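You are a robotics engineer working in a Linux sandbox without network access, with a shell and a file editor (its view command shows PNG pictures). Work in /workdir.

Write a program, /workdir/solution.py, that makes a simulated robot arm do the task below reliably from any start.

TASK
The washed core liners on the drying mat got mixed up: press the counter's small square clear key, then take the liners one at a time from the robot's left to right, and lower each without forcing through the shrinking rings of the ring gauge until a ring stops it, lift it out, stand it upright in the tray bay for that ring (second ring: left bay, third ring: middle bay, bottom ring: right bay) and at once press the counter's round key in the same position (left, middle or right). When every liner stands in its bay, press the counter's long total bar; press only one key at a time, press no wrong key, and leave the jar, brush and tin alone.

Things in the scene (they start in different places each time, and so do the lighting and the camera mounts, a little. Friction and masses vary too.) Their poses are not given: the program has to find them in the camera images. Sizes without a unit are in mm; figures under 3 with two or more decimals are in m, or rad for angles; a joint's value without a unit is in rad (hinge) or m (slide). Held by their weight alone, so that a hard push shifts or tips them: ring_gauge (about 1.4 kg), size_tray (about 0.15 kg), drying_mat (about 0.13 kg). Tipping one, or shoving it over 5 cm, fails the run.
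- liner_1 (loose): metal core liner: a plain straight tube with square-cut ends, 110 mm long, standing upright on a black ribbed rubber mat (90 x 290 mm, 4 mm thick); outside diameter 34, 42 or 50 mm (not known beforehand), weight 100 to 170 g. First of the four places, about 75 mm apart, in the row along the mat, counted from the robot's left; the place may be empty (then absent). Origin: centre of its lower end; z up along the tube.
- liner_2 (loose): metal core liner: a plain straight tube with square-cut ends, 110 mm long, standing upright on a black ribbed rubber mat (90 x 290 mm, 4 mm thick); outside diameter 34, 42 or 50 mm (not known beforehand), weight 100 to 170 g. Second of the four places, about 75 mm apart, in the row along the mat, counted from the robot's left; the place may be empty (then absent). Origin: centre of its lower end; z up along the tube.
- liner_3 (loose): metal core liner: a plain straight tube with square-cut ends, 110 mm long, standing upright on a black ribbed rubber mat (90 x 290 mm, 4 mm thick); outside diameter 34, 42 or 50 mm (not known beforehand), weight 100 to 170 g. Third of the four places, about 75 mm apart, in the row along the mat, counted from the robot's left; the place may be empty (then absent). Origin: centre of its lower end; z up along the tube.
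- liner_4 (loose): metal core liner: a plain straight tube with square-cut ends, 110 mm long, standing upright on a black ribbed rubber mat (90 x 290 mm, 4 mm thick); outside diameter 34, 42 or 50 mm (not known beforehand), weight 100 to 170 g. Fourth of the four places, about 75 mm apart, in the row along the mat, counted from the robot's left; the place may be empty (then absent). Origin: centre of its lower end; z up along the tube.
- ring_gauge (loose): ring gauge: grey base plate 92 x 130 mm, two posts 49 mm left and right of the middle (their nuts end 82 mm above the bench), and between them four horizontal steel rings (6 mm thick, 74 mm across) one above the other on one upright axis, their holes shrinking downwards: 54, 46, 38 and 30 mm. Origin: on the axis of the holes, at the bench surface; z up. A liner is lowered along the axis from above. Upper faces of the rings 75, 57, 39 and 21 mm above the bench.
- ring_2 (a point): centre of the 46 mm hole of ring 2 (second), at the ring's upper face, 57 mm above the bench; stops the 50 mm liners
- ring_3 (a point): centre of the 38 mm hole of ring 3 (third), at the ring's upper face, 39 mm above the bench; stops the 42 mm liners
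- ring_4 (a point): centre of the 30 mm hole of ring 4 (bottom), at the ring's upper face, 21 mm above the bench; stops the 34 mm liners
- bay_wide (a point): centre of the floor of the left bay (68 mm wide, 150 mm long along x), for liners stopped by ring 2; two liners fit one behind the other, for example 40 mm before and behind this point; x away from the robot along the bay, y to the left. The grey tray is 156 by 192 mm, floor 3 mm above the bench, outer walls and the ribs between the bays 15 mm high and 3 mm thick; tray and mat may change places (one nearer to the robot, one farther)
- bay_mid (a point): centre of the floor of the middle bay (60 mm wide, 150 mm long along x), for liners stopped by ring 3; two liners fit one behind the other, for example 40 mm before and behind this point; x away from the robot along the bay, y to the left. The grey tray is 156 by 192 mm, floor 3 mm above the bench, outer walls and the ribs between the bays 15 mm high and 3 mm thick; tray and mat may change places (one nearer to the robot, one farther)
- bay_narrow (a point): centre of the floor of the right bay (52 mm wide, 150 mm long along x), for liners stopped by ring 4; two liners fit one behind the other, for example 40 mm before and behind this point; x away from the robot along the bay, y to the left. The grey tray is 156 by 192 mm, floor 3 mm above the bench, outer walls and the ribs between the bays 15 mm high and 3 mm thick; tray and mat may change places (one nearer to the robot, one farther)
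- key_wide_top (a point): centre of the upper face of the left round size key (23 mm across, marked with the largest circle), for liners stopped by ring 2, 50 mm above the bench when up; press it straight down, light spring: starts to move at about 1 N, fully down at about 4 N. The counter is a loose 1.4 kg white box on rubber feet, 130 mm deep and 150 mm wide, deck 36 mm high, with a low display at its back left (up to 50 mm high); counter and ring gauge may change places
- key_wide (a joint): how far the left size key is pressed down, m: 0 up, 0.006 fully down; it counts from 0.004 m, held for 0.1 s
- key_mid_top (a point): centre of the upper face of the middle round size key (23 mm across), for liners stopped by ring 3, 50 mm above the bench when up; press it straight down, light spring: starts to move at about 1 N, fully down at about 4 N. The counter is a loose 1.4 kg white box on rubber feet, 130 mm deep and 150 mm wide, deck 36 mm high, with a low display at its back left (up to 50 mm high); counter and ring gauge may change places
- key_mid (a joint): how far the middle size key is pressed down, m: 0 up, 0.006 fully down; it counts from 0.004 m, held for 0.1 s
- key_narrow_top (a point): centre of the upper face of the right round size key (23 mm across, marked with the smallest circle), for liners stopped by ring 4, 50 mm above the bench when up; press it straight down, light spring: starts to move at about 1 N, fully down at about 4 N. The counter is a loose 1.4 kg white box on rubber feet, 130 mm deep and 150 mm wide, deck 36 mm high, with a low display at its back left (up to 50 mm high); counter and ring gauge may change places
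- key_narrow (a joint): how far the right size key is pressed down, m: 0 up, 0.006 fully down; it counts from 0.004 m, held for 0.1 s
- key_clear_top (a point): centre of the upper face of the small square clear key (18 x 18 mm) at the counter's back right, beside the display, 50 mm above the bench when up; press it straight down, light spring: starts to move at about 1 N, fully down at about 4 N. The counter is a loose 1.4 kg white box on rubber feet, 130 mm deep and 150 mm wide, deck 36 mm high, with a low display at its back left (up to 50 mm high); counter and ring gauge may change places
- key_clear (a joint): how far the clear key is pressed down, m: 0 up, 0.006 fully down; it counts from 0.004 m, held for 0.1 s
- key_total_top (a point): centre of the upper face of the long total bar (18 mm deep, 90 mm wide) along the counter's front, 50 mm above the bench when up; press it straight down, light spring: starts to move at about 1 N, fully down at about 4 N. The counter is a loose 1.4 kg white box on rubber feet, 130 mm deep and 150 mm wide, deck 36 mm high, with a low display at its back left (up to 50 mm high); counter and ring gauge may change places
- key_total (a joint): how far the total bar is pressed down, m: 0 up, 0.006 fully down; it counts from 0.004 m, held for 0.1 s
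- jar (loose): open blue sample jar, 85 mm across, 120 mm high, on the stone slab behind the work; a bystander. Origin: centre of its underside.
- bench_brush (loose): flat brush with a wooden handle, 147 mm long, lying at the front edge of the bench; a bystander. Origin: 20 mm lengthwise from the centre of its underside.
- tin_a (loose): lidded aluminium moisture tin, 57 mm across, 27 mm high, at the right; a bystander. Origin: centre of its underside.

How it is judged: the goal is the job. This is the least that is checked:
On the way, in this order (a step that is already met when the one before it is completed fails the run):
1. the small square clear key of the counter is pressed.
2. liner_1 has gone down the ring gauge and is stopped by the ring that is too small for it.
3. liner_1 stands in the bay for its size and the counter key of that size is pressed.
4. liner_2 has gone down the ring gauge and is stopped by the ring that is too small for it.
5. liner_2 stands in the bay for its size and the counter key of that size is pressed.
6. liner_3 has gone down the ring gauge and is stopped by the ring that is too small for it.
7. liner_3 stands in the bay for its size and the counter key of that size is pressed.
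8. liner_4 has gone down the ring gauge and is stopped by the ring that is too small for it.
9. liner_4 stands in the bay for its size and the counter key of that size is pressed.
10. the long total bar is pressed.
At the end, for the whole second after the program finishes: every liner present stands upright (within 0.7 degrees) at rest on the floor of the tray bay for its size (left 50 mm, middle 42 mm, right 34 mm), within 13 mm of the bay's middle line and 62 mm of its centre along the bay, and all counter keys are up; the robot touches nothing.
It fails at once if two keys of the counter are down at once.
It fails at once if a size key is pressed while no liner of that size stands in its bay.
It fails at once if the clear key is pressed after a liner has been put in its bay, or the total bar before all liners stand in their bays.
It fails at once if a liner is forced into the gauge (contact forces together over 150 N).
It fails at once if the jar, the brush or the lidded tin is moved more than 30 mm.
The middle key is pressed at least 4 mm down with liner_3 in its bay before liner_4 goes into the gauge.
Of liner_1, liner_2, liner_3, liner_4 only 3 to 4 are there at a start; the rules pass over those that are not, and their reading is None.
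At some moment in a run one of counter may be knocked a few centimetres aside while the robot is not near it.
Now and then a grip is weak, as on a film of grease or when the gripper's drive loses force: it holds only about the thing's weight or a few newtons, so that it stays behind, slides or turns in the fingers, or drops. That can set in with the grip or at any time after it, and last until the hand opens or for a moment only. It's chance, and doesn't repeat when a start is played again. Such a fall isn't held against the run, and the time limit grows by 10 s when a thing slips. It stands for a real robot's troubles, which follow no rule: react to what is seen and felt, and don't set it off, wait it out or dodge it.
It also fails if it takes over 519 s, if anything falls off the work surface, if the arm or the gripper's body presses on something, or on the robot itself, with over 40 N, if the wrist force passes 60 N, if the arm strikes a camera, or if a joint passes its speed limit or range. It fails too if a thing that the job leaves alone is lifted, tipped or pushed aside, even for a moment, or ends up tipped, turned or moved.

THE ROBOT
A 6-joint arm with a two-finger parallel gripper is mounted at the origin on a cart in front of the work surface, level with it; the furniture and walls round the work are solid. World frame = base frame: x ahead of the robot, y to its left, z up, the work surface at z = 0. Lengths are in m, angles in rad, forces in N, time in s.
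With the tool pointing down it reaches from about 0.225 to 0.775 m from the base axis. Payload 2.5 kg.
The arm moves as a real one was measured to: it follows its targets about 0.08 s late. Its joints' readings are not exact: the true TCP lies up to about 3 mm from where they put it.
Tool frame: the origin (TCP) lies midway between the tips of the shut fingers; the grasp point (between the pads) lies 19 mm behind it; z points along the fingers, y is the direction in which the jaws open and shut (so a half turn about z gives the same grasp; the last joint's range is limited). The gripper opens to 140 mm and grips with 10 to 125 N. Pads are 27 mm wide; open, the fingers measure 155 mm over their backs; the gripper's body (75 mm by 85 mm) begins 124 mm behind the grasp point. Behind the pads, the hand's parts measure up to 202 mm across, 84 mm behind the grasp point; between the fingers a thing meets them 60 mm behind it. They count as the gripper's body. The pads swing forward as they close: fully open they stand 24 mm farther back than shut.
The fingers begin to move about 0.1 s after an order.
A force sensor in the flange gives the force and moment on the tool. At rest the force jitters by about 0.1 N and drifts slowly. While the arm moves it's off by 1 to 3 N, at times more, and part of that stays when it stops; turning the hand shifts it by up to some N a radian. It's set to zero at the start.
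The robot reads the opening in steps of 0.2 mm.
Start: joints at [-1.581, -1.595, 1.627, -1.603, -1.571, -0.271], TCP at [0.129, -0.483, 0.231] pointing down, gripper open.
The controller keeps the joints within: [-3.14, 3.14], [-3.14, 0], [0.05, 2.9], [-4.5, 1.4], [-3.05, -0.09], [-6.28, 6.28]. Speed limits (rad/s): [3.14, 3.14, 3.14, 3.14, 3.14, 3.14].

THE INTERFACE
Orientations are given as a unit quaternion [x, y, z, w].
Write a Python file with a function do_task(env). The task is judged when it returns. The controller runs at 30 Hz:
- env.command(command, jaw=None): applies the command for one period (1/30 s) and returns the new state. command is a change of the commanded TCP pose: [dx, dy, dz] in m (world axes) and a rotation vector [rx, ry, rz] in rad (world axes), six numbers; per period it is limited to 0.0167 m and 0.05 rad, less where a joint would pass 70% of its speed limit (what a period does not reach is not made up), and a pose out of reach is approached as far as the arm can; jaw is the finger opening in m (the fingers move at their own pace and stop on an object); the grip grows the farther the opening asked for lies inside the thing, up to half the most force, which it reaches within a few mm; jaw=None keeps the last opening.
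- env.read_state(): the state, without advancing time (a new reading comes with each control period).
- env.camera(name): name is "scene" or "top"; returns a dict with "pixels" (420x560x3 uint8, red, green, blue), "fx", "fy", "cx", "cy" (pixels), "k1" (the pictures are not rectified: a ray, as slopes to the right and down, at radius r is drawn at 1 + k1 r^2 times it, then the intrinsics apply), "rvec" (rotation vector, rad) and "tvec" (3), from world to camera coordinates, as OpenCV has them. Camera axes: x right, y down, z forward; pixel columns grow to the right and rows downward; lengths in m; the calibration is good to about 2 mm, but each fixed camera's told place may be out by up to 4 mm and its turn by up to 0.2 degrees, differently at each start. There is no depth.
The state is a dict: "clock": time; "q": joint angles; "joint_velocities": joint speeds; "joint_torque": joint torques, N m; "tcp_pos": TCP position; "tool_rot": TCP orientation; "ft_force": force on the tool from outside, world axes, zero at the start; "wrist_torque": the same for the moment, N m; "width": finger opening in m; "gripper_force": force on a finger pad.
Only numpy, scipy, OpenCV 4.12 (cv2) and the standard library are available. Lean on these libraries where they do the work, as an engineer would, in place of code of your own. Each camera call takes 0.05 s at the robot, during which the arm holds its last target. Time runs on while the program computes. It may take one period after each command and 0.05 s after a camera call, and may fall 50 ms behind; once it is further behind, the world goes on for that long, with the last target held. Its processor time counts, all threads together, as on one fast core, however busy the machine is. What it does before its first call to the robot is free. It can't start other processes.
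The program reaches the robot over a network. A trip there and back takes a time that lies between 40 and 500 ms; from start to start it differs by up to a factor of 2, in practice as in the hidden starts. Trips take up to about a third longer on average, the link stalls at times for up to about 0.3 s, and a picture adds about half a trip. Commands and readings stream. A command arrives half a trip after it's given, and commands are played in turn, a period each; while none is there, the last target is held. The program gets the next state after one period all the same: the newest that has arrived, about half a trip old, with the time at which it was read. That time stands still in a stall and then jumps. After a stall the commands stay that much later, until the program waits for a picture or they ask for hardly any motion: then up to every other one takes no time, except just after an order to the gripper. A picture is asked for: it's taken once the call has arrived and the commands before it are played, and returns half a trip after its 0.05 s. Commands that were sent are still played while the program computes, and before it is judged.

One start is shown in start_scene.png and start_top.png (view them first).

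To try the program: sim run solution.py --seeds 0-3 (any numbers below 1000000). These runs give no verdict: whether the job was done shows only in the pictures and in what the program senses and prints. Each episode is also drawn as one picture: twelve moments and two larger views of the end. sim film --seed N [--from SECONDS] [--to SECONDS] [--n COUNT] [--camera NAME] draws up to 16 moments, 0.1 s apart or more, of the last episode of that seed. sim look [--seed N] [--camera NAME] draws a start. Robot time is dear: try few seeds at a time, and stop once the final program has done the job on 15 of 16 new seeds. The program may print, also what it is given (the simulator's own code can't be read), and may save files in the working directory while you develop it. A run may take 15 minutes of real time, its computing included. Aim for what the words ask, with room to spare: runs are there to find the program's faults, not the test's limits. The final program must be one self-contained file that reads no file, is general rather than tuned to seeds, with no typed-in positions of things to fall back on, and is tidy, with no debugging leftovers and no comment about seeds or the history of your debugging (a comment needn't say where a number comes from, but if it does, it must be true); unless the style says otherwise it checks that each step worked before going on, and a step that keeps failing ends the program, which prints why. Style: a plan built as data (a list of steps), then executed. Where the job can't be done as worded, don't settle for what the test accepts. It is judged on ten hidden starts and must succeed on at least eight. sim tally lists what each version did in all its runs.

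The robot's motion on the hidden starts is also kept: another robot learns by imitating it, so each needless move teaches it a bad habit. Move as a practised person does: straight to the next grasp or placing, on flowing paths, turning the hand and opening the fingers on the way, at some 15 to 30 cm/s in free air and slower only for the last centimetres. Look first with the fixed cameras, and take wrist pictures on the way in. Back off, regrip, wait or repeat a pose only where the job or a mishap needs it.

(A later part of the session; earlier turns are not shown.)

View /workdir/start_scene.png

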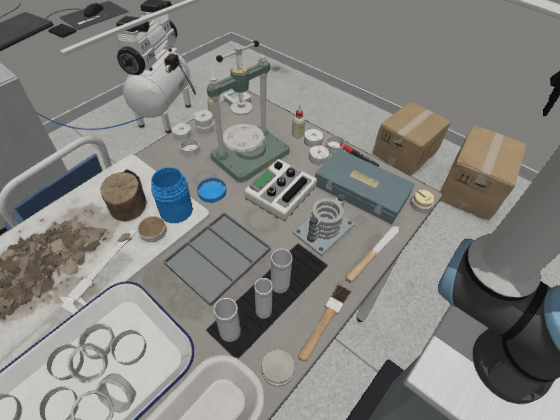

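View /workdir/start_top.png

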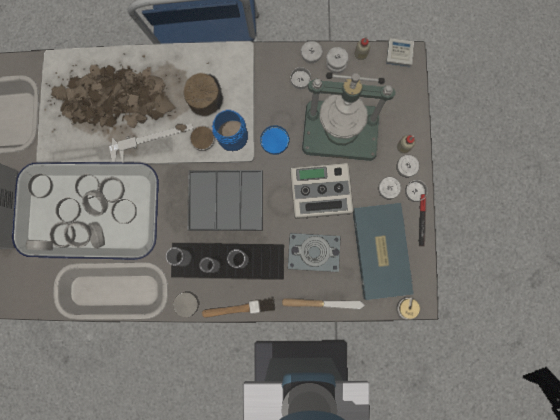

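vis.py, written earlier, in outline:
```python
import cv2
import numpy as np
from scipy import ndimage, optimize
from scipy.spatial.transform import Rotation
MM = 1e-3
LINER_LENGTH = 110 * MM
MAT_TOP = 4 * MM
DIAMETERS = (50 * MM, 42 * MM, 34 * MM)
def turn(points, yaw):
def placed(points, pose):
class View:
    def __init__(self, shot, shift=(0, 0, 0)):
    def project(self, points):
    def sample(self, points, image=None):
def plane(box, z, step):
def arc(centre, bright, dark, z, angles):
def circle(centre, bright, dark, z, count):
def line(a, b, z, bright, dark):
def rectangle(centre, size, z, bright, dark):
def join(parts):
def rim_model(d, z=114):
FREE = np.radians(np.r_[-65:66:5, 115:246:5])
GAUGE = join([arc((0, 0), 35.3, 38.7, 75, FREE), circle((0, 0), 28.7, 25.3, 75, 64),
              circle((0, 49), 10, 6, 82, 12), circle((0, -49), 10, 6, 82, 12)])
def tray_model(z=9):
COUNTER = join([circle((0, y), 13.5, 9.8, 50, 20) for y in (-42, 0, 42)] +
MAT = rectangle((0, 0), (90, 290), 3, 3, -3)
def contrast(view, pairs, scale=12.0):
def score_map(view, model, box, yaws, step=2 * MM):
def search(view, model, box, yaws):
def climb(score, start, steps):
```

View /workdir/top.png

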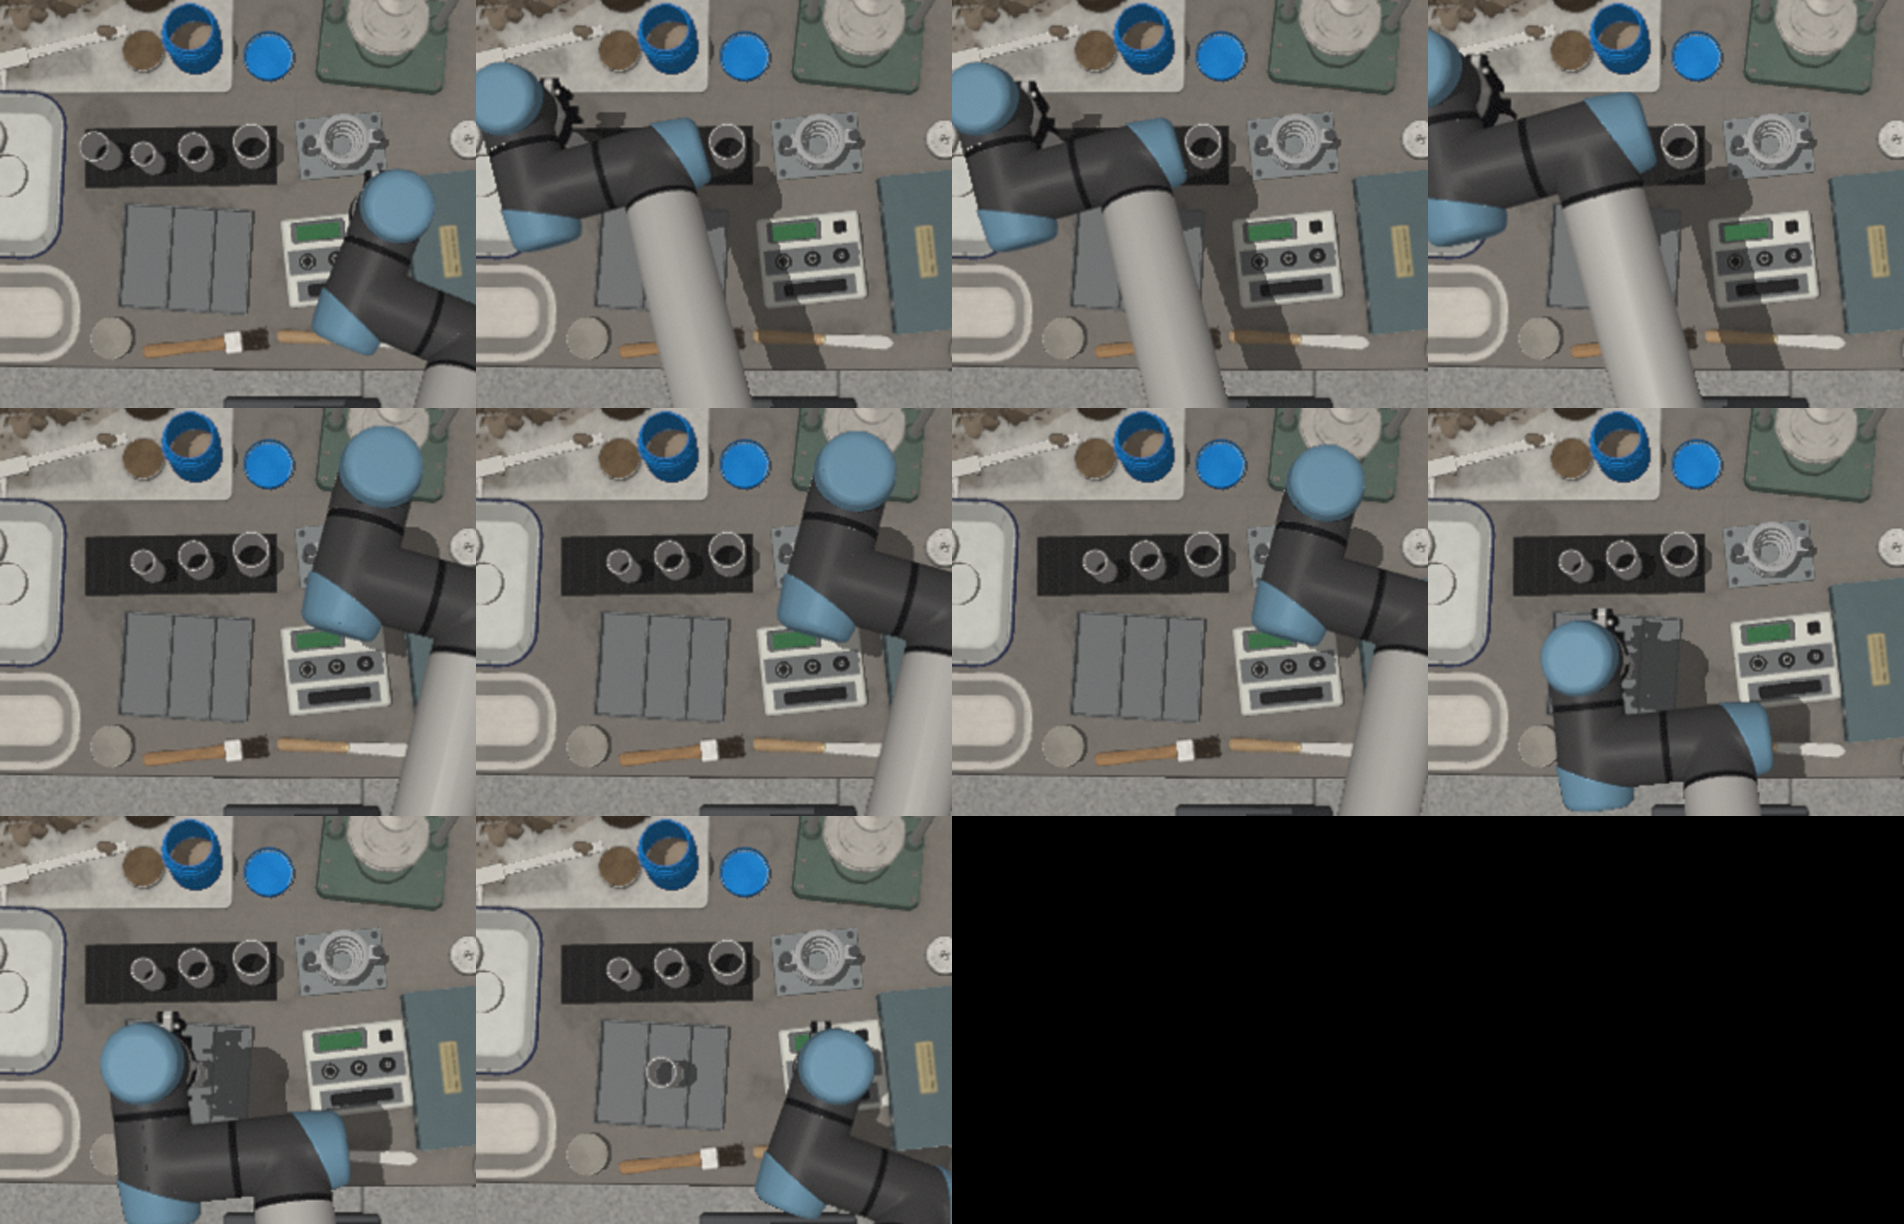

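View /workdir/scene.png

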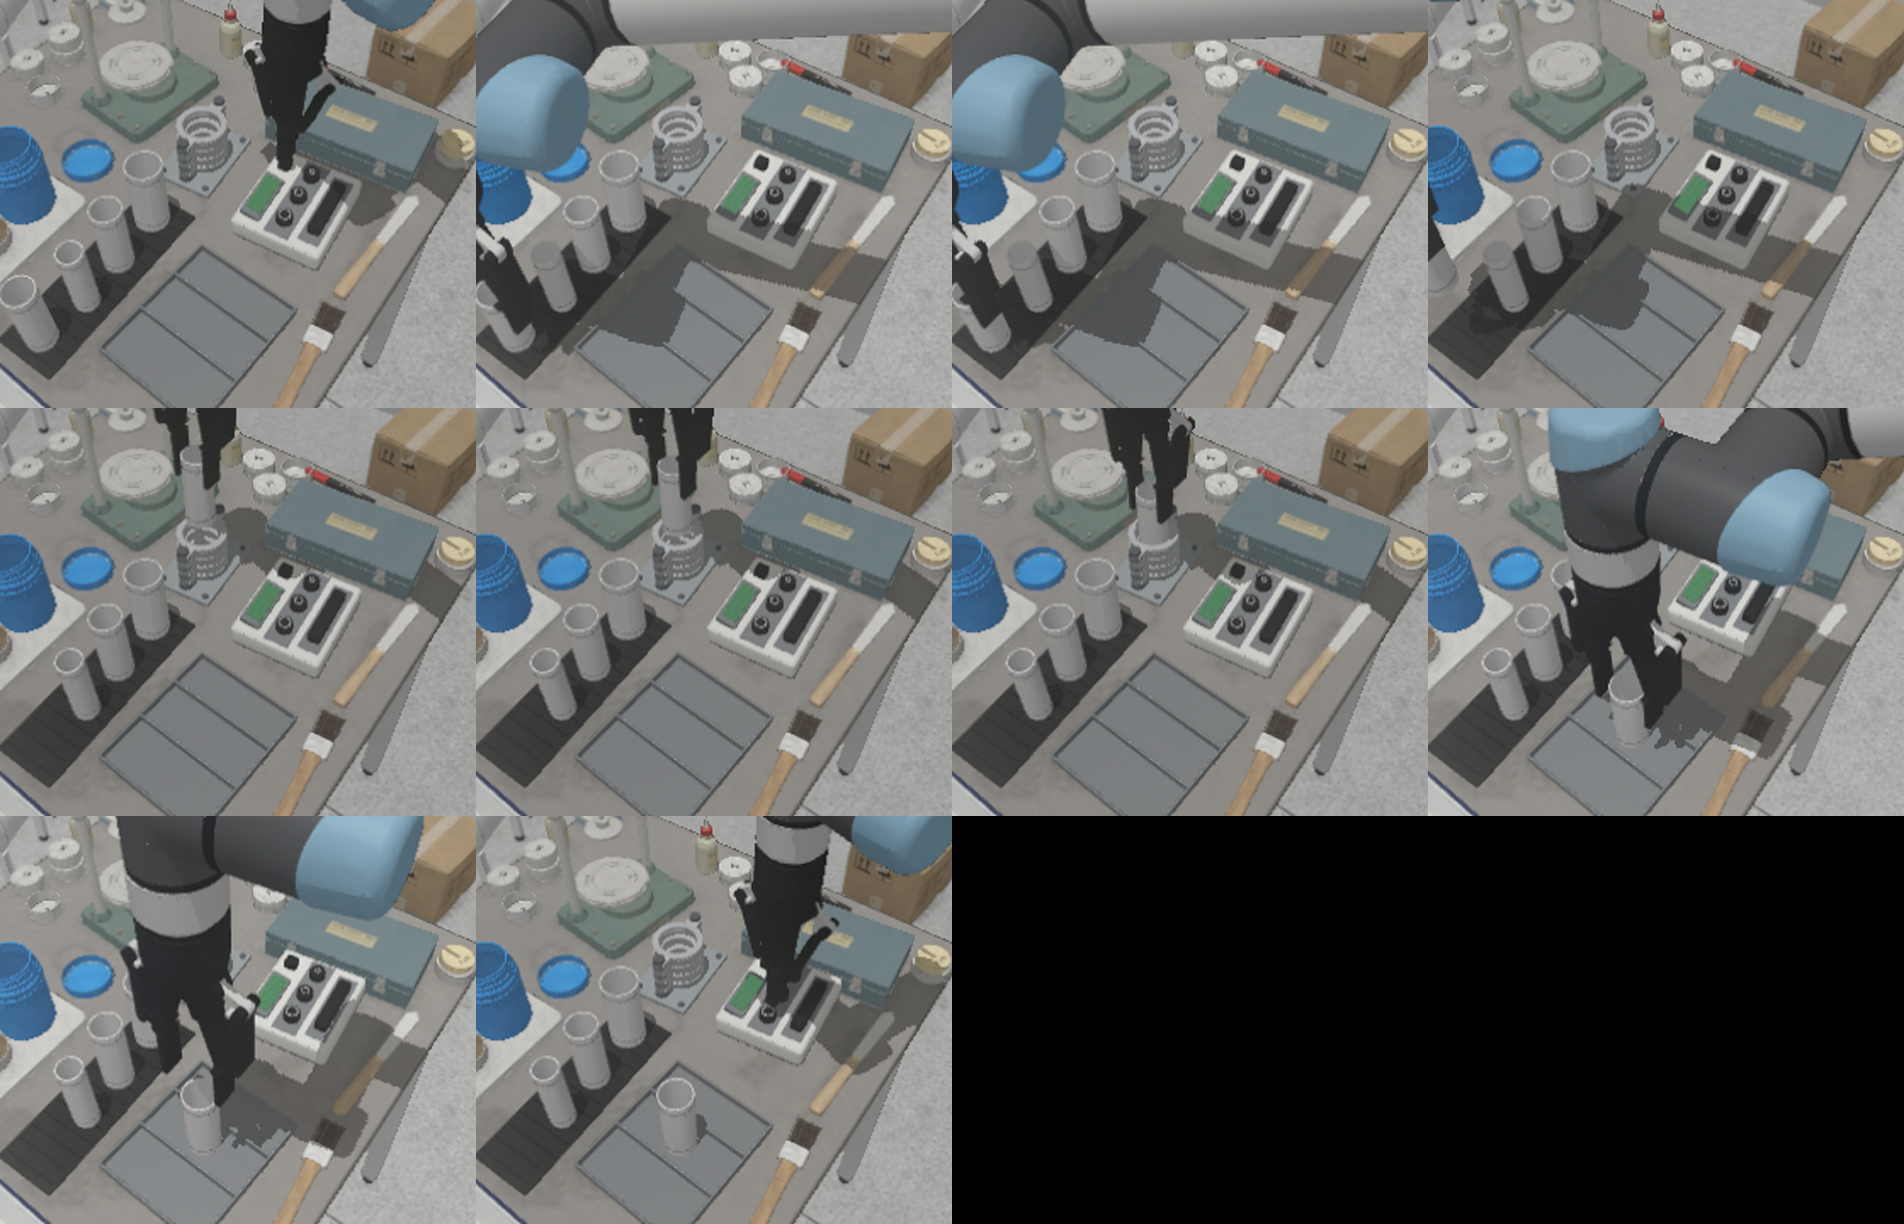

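```bash
cd /workdir; cat > a2.py <<'E'
import pickle,numpy as np,cv2
log,pics,*_=pickle.load(open('exp1.pkl','rb'))
ims=[cv2.resize(pics[k][1]['pixels'][110:215,225:300,::-1],None,fx=7,fy=7,interpolation=cv2.INTER_CUBIC) for k in ('hover100','hover83','in')]
cv2.imwrite('scene.png',np.hstack(ims))
np.set_printoptions(precision=2,suppress=True,linewidth=200)
r=[l for l in log if l[0]=='go']
f=np.array([np.r_[l[3]['clock'],l[3]['ft_force'],l[3]['wrist_torque'],l[3]['gripper_force']] for l in r]); 
for x in f[(f[:,0]>23)&(f[:,0]<31)][::5]: print(x)
E
python3 a2.py
```

View /workdir/scene.png

```text
[24.73  0.32  0.42  1.99 -0.01  0.22  0.   39.38]
[24.91  0.43  0.25  2.14 -0.    0.22  0.01 39.38]
[25.04  0.71  0.03  2.18 -0.    0.22  0.01 39.38]
[25.19  1.44 -0.37 -2.85  0.01 -0.03  0.01 39.38]
[25.38  0.73 -0.16 -2.5  -0.01 -0.06  0.   39.38]
[25.56  1.84 -0.19 -2.66 -0.02 -0.04  0.01 39.38]
[25.68 -0.59 -0.35 -1.13 -0.03 -0.03  0.01 39.38]
[25.9   1.66 -0.16 -1.63 -0.01 -0.04  0.01 39.38]
[26.03  1.63 -0.66 -0.2   0.   -0.05  0.   39.38]
[26.23  1.44 -0.63 -1.76 -0.02 -0.04 -0.   39.38]
[27.67  1.16 -0.79 -2.   -0.02 -0.03 -0.01 39.38]
[27.83  1.04 -0.61 -2.16 -0.02 -0.03  0.   39.38]
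[27.96  1.17 -0.76 -2.18  0.01 -0.04 -0.01 39.38]
[28.16  1.93  0.33 -1.97  0.05 -0.04  0.01 39.38]
[28.32  1.1   0.72 -1.23  0.05 -0.05  0.   39.38]
[28.42  0.06  0.11 -0.48  0.04 -0.04  0.   39.38]
[28.42  0.06  0.11 -0.48  0.04 -0.04  0.   39.38]
[28.82  1.46  0.08 -1.5   0.01 -0.04  0.01 39.38]
[29.    2.81  0.2   0.08  0.06 -0.05  0.   39.38]
[29.17  2.96 -0.89 -1.42  0.03 -0.05  0.01 39.38]
[29.31  0.   -0.5  -0.07  0.01 -0.05  0.   39.38]
[29.49  0.69  0.95 -1.2  -0.   -0.03  0.01 39.38]
[29.62  0.71  1.19 -3.16 -0.   -0.06  0.01 39.38]
[29.81  1.26  1.35 -1.34 -0.01 -0.03 -0.   39.38]
[29.99  1.76  1.26 -2.5  -0.02 -0.05  0.01 39.38]
[30.15  0.5  -0.56 -0.88 -0.04 -0.05  0.   39.38]
[30.28  2.43  0.07 -1.12 -0.04 -0.05 -0.   39.38]
[30.44  2.17 -1.1  -1.58 -0.05 -0.06  0.01 39.38]
[30.65  1.05 -0.37 -1.59 -0.06 -0.04 -0.   39.38]
[30.82  1.62 -0.44  0.1  -0.06 -0.04  0.02 39.38]
```

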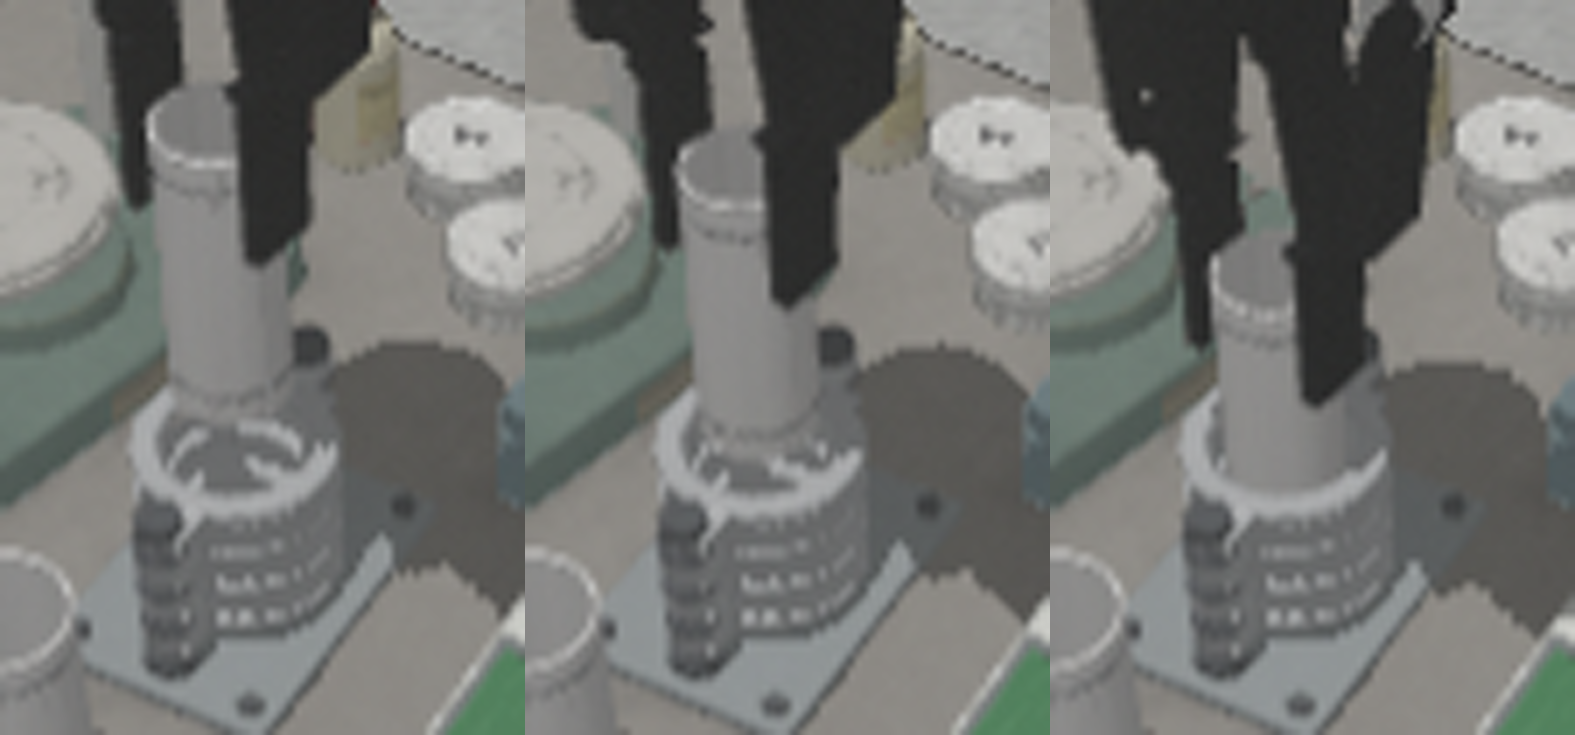

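```bash
cd /workdir; cat > a3.py <<'E'
from vis import *
import pickle,itertools
np.set_printoptions(precision=1,suppress=True,linewidth=200)
log,pics,L,g,c,t=pickle.load(open('exp1.pkl','rb'))
def outline(view, corners, spacing=2*MM, gap=1.7*MM):
    hull=corners[cv2.convexHull(view.project(corners).astype(np.float32),returnPoints=False).ravel()]
    parts=[]
    for a,b in zip(hull,np.roll(hull,-1,0)):
        n=np.cross(b-a,a-view.eye); n/=np.linalg.norm(n); n*=np.sign(n@(a-corners.mean(0)))
        k=max(int(round(np.linalg.norm(b-a)/spacing)),1)
        p=a+np.outer((np.arange(k)+.5)/k,b-a)
        parts.append(np.stack([p+gap*n,p-gap*n]))
    return join(parts)
def box(lo,hi): return np.array(list(itertools.product(*zip(lo,hi))))
ims=[]
for k in ('key','key2','hover100','hover83','in','up'):
    S=View(pics[k][1]); s=pics[k][2]; p=s['tcp_pos']; w=s['width']
    if w<.01: M=outline(S,p+box((-.0075,-.0135,0),(.0075,.0135,.06)))
    else: M=outline(S,p+box((-w/2-.0075,-.0135,0),(-w/2,.0135,.06)))
    M=M[:,M[0,:,2]<p[2]+.03]
    u,sc=max((climb(lambda u:contrast(S,M+np.r_[u,0]),np.array(u0)*MM,(MM,MM)) for u0 in itertools.product((-4,0,4),repeat=2)),key=lambda r:r[1])
    print(k,u*1e3,sc)
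    uv=S.project(p).astype(int); x0,y0=uv-[25,35]; Z=10
    im=cv2.resize(pics[k][1]['pixels'][y0:y0+50,x0:x0+50,::-1],None,fx=Z,fy=Z,interpolation=cv2.INTER_CUBIC)
    im=np.clip(255*(im/200.)**.6,0,255).astype(np.uint8)
    for q in S.project(M.mean(0)+np.r_[u,0]): cv2.circle(im,tuple(((q-[x0,y0]+.5)*Z).astype(int)),2,(0,0,255),-1)
    if 'hov' in k or k=='in':
        R=rim_model(.042,0)+p+[0,0,.036]
        R=R[:,R[0,:,0]>p[0]-.008]
        u,sc=max((climb(lambda u:contrast(S,R+np.r_[u,0]),np.array(u0)*MM,(MM,MM)) for u0 in itertools.product((-4,0,4),repeat=2)),key=lambda r:r[1])
        print('  rim',u*1e3,sc)
        for q in S.project(R[0]+np.r_[u,0]): cv2.circle(im,tuple(((q-[x0,y0]+.5)*Z).astype(int)),1,(0,255,0),-1)
    ims.append(im)
cv2.imwrite('scene.png',np.vstack([np.hstack(ims[:3]),np.hstack(ims[3:])]))
E
python3 a3.py
```

View /workdir/scene.png

```text
key [-3.  -0.8] 1.4261077642440796
key2 [-3.1 -0.5] 1.273871898651123
hover100 [-2.  -0.6] 2.2477478981018066
  rim [-4.2 -0.5] 0.9546716213226318
hover83 [-2.5 -0.7] 2.2554166316986084
  rim [-4.3 -0.9] 0.8267408013343811
in [-2.2 -1. ] 2.016019344329834
  rim [-4.4 -0.6] 0.8286758065223694
up [-1.3 -1.7] 1.9077097177505493
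```

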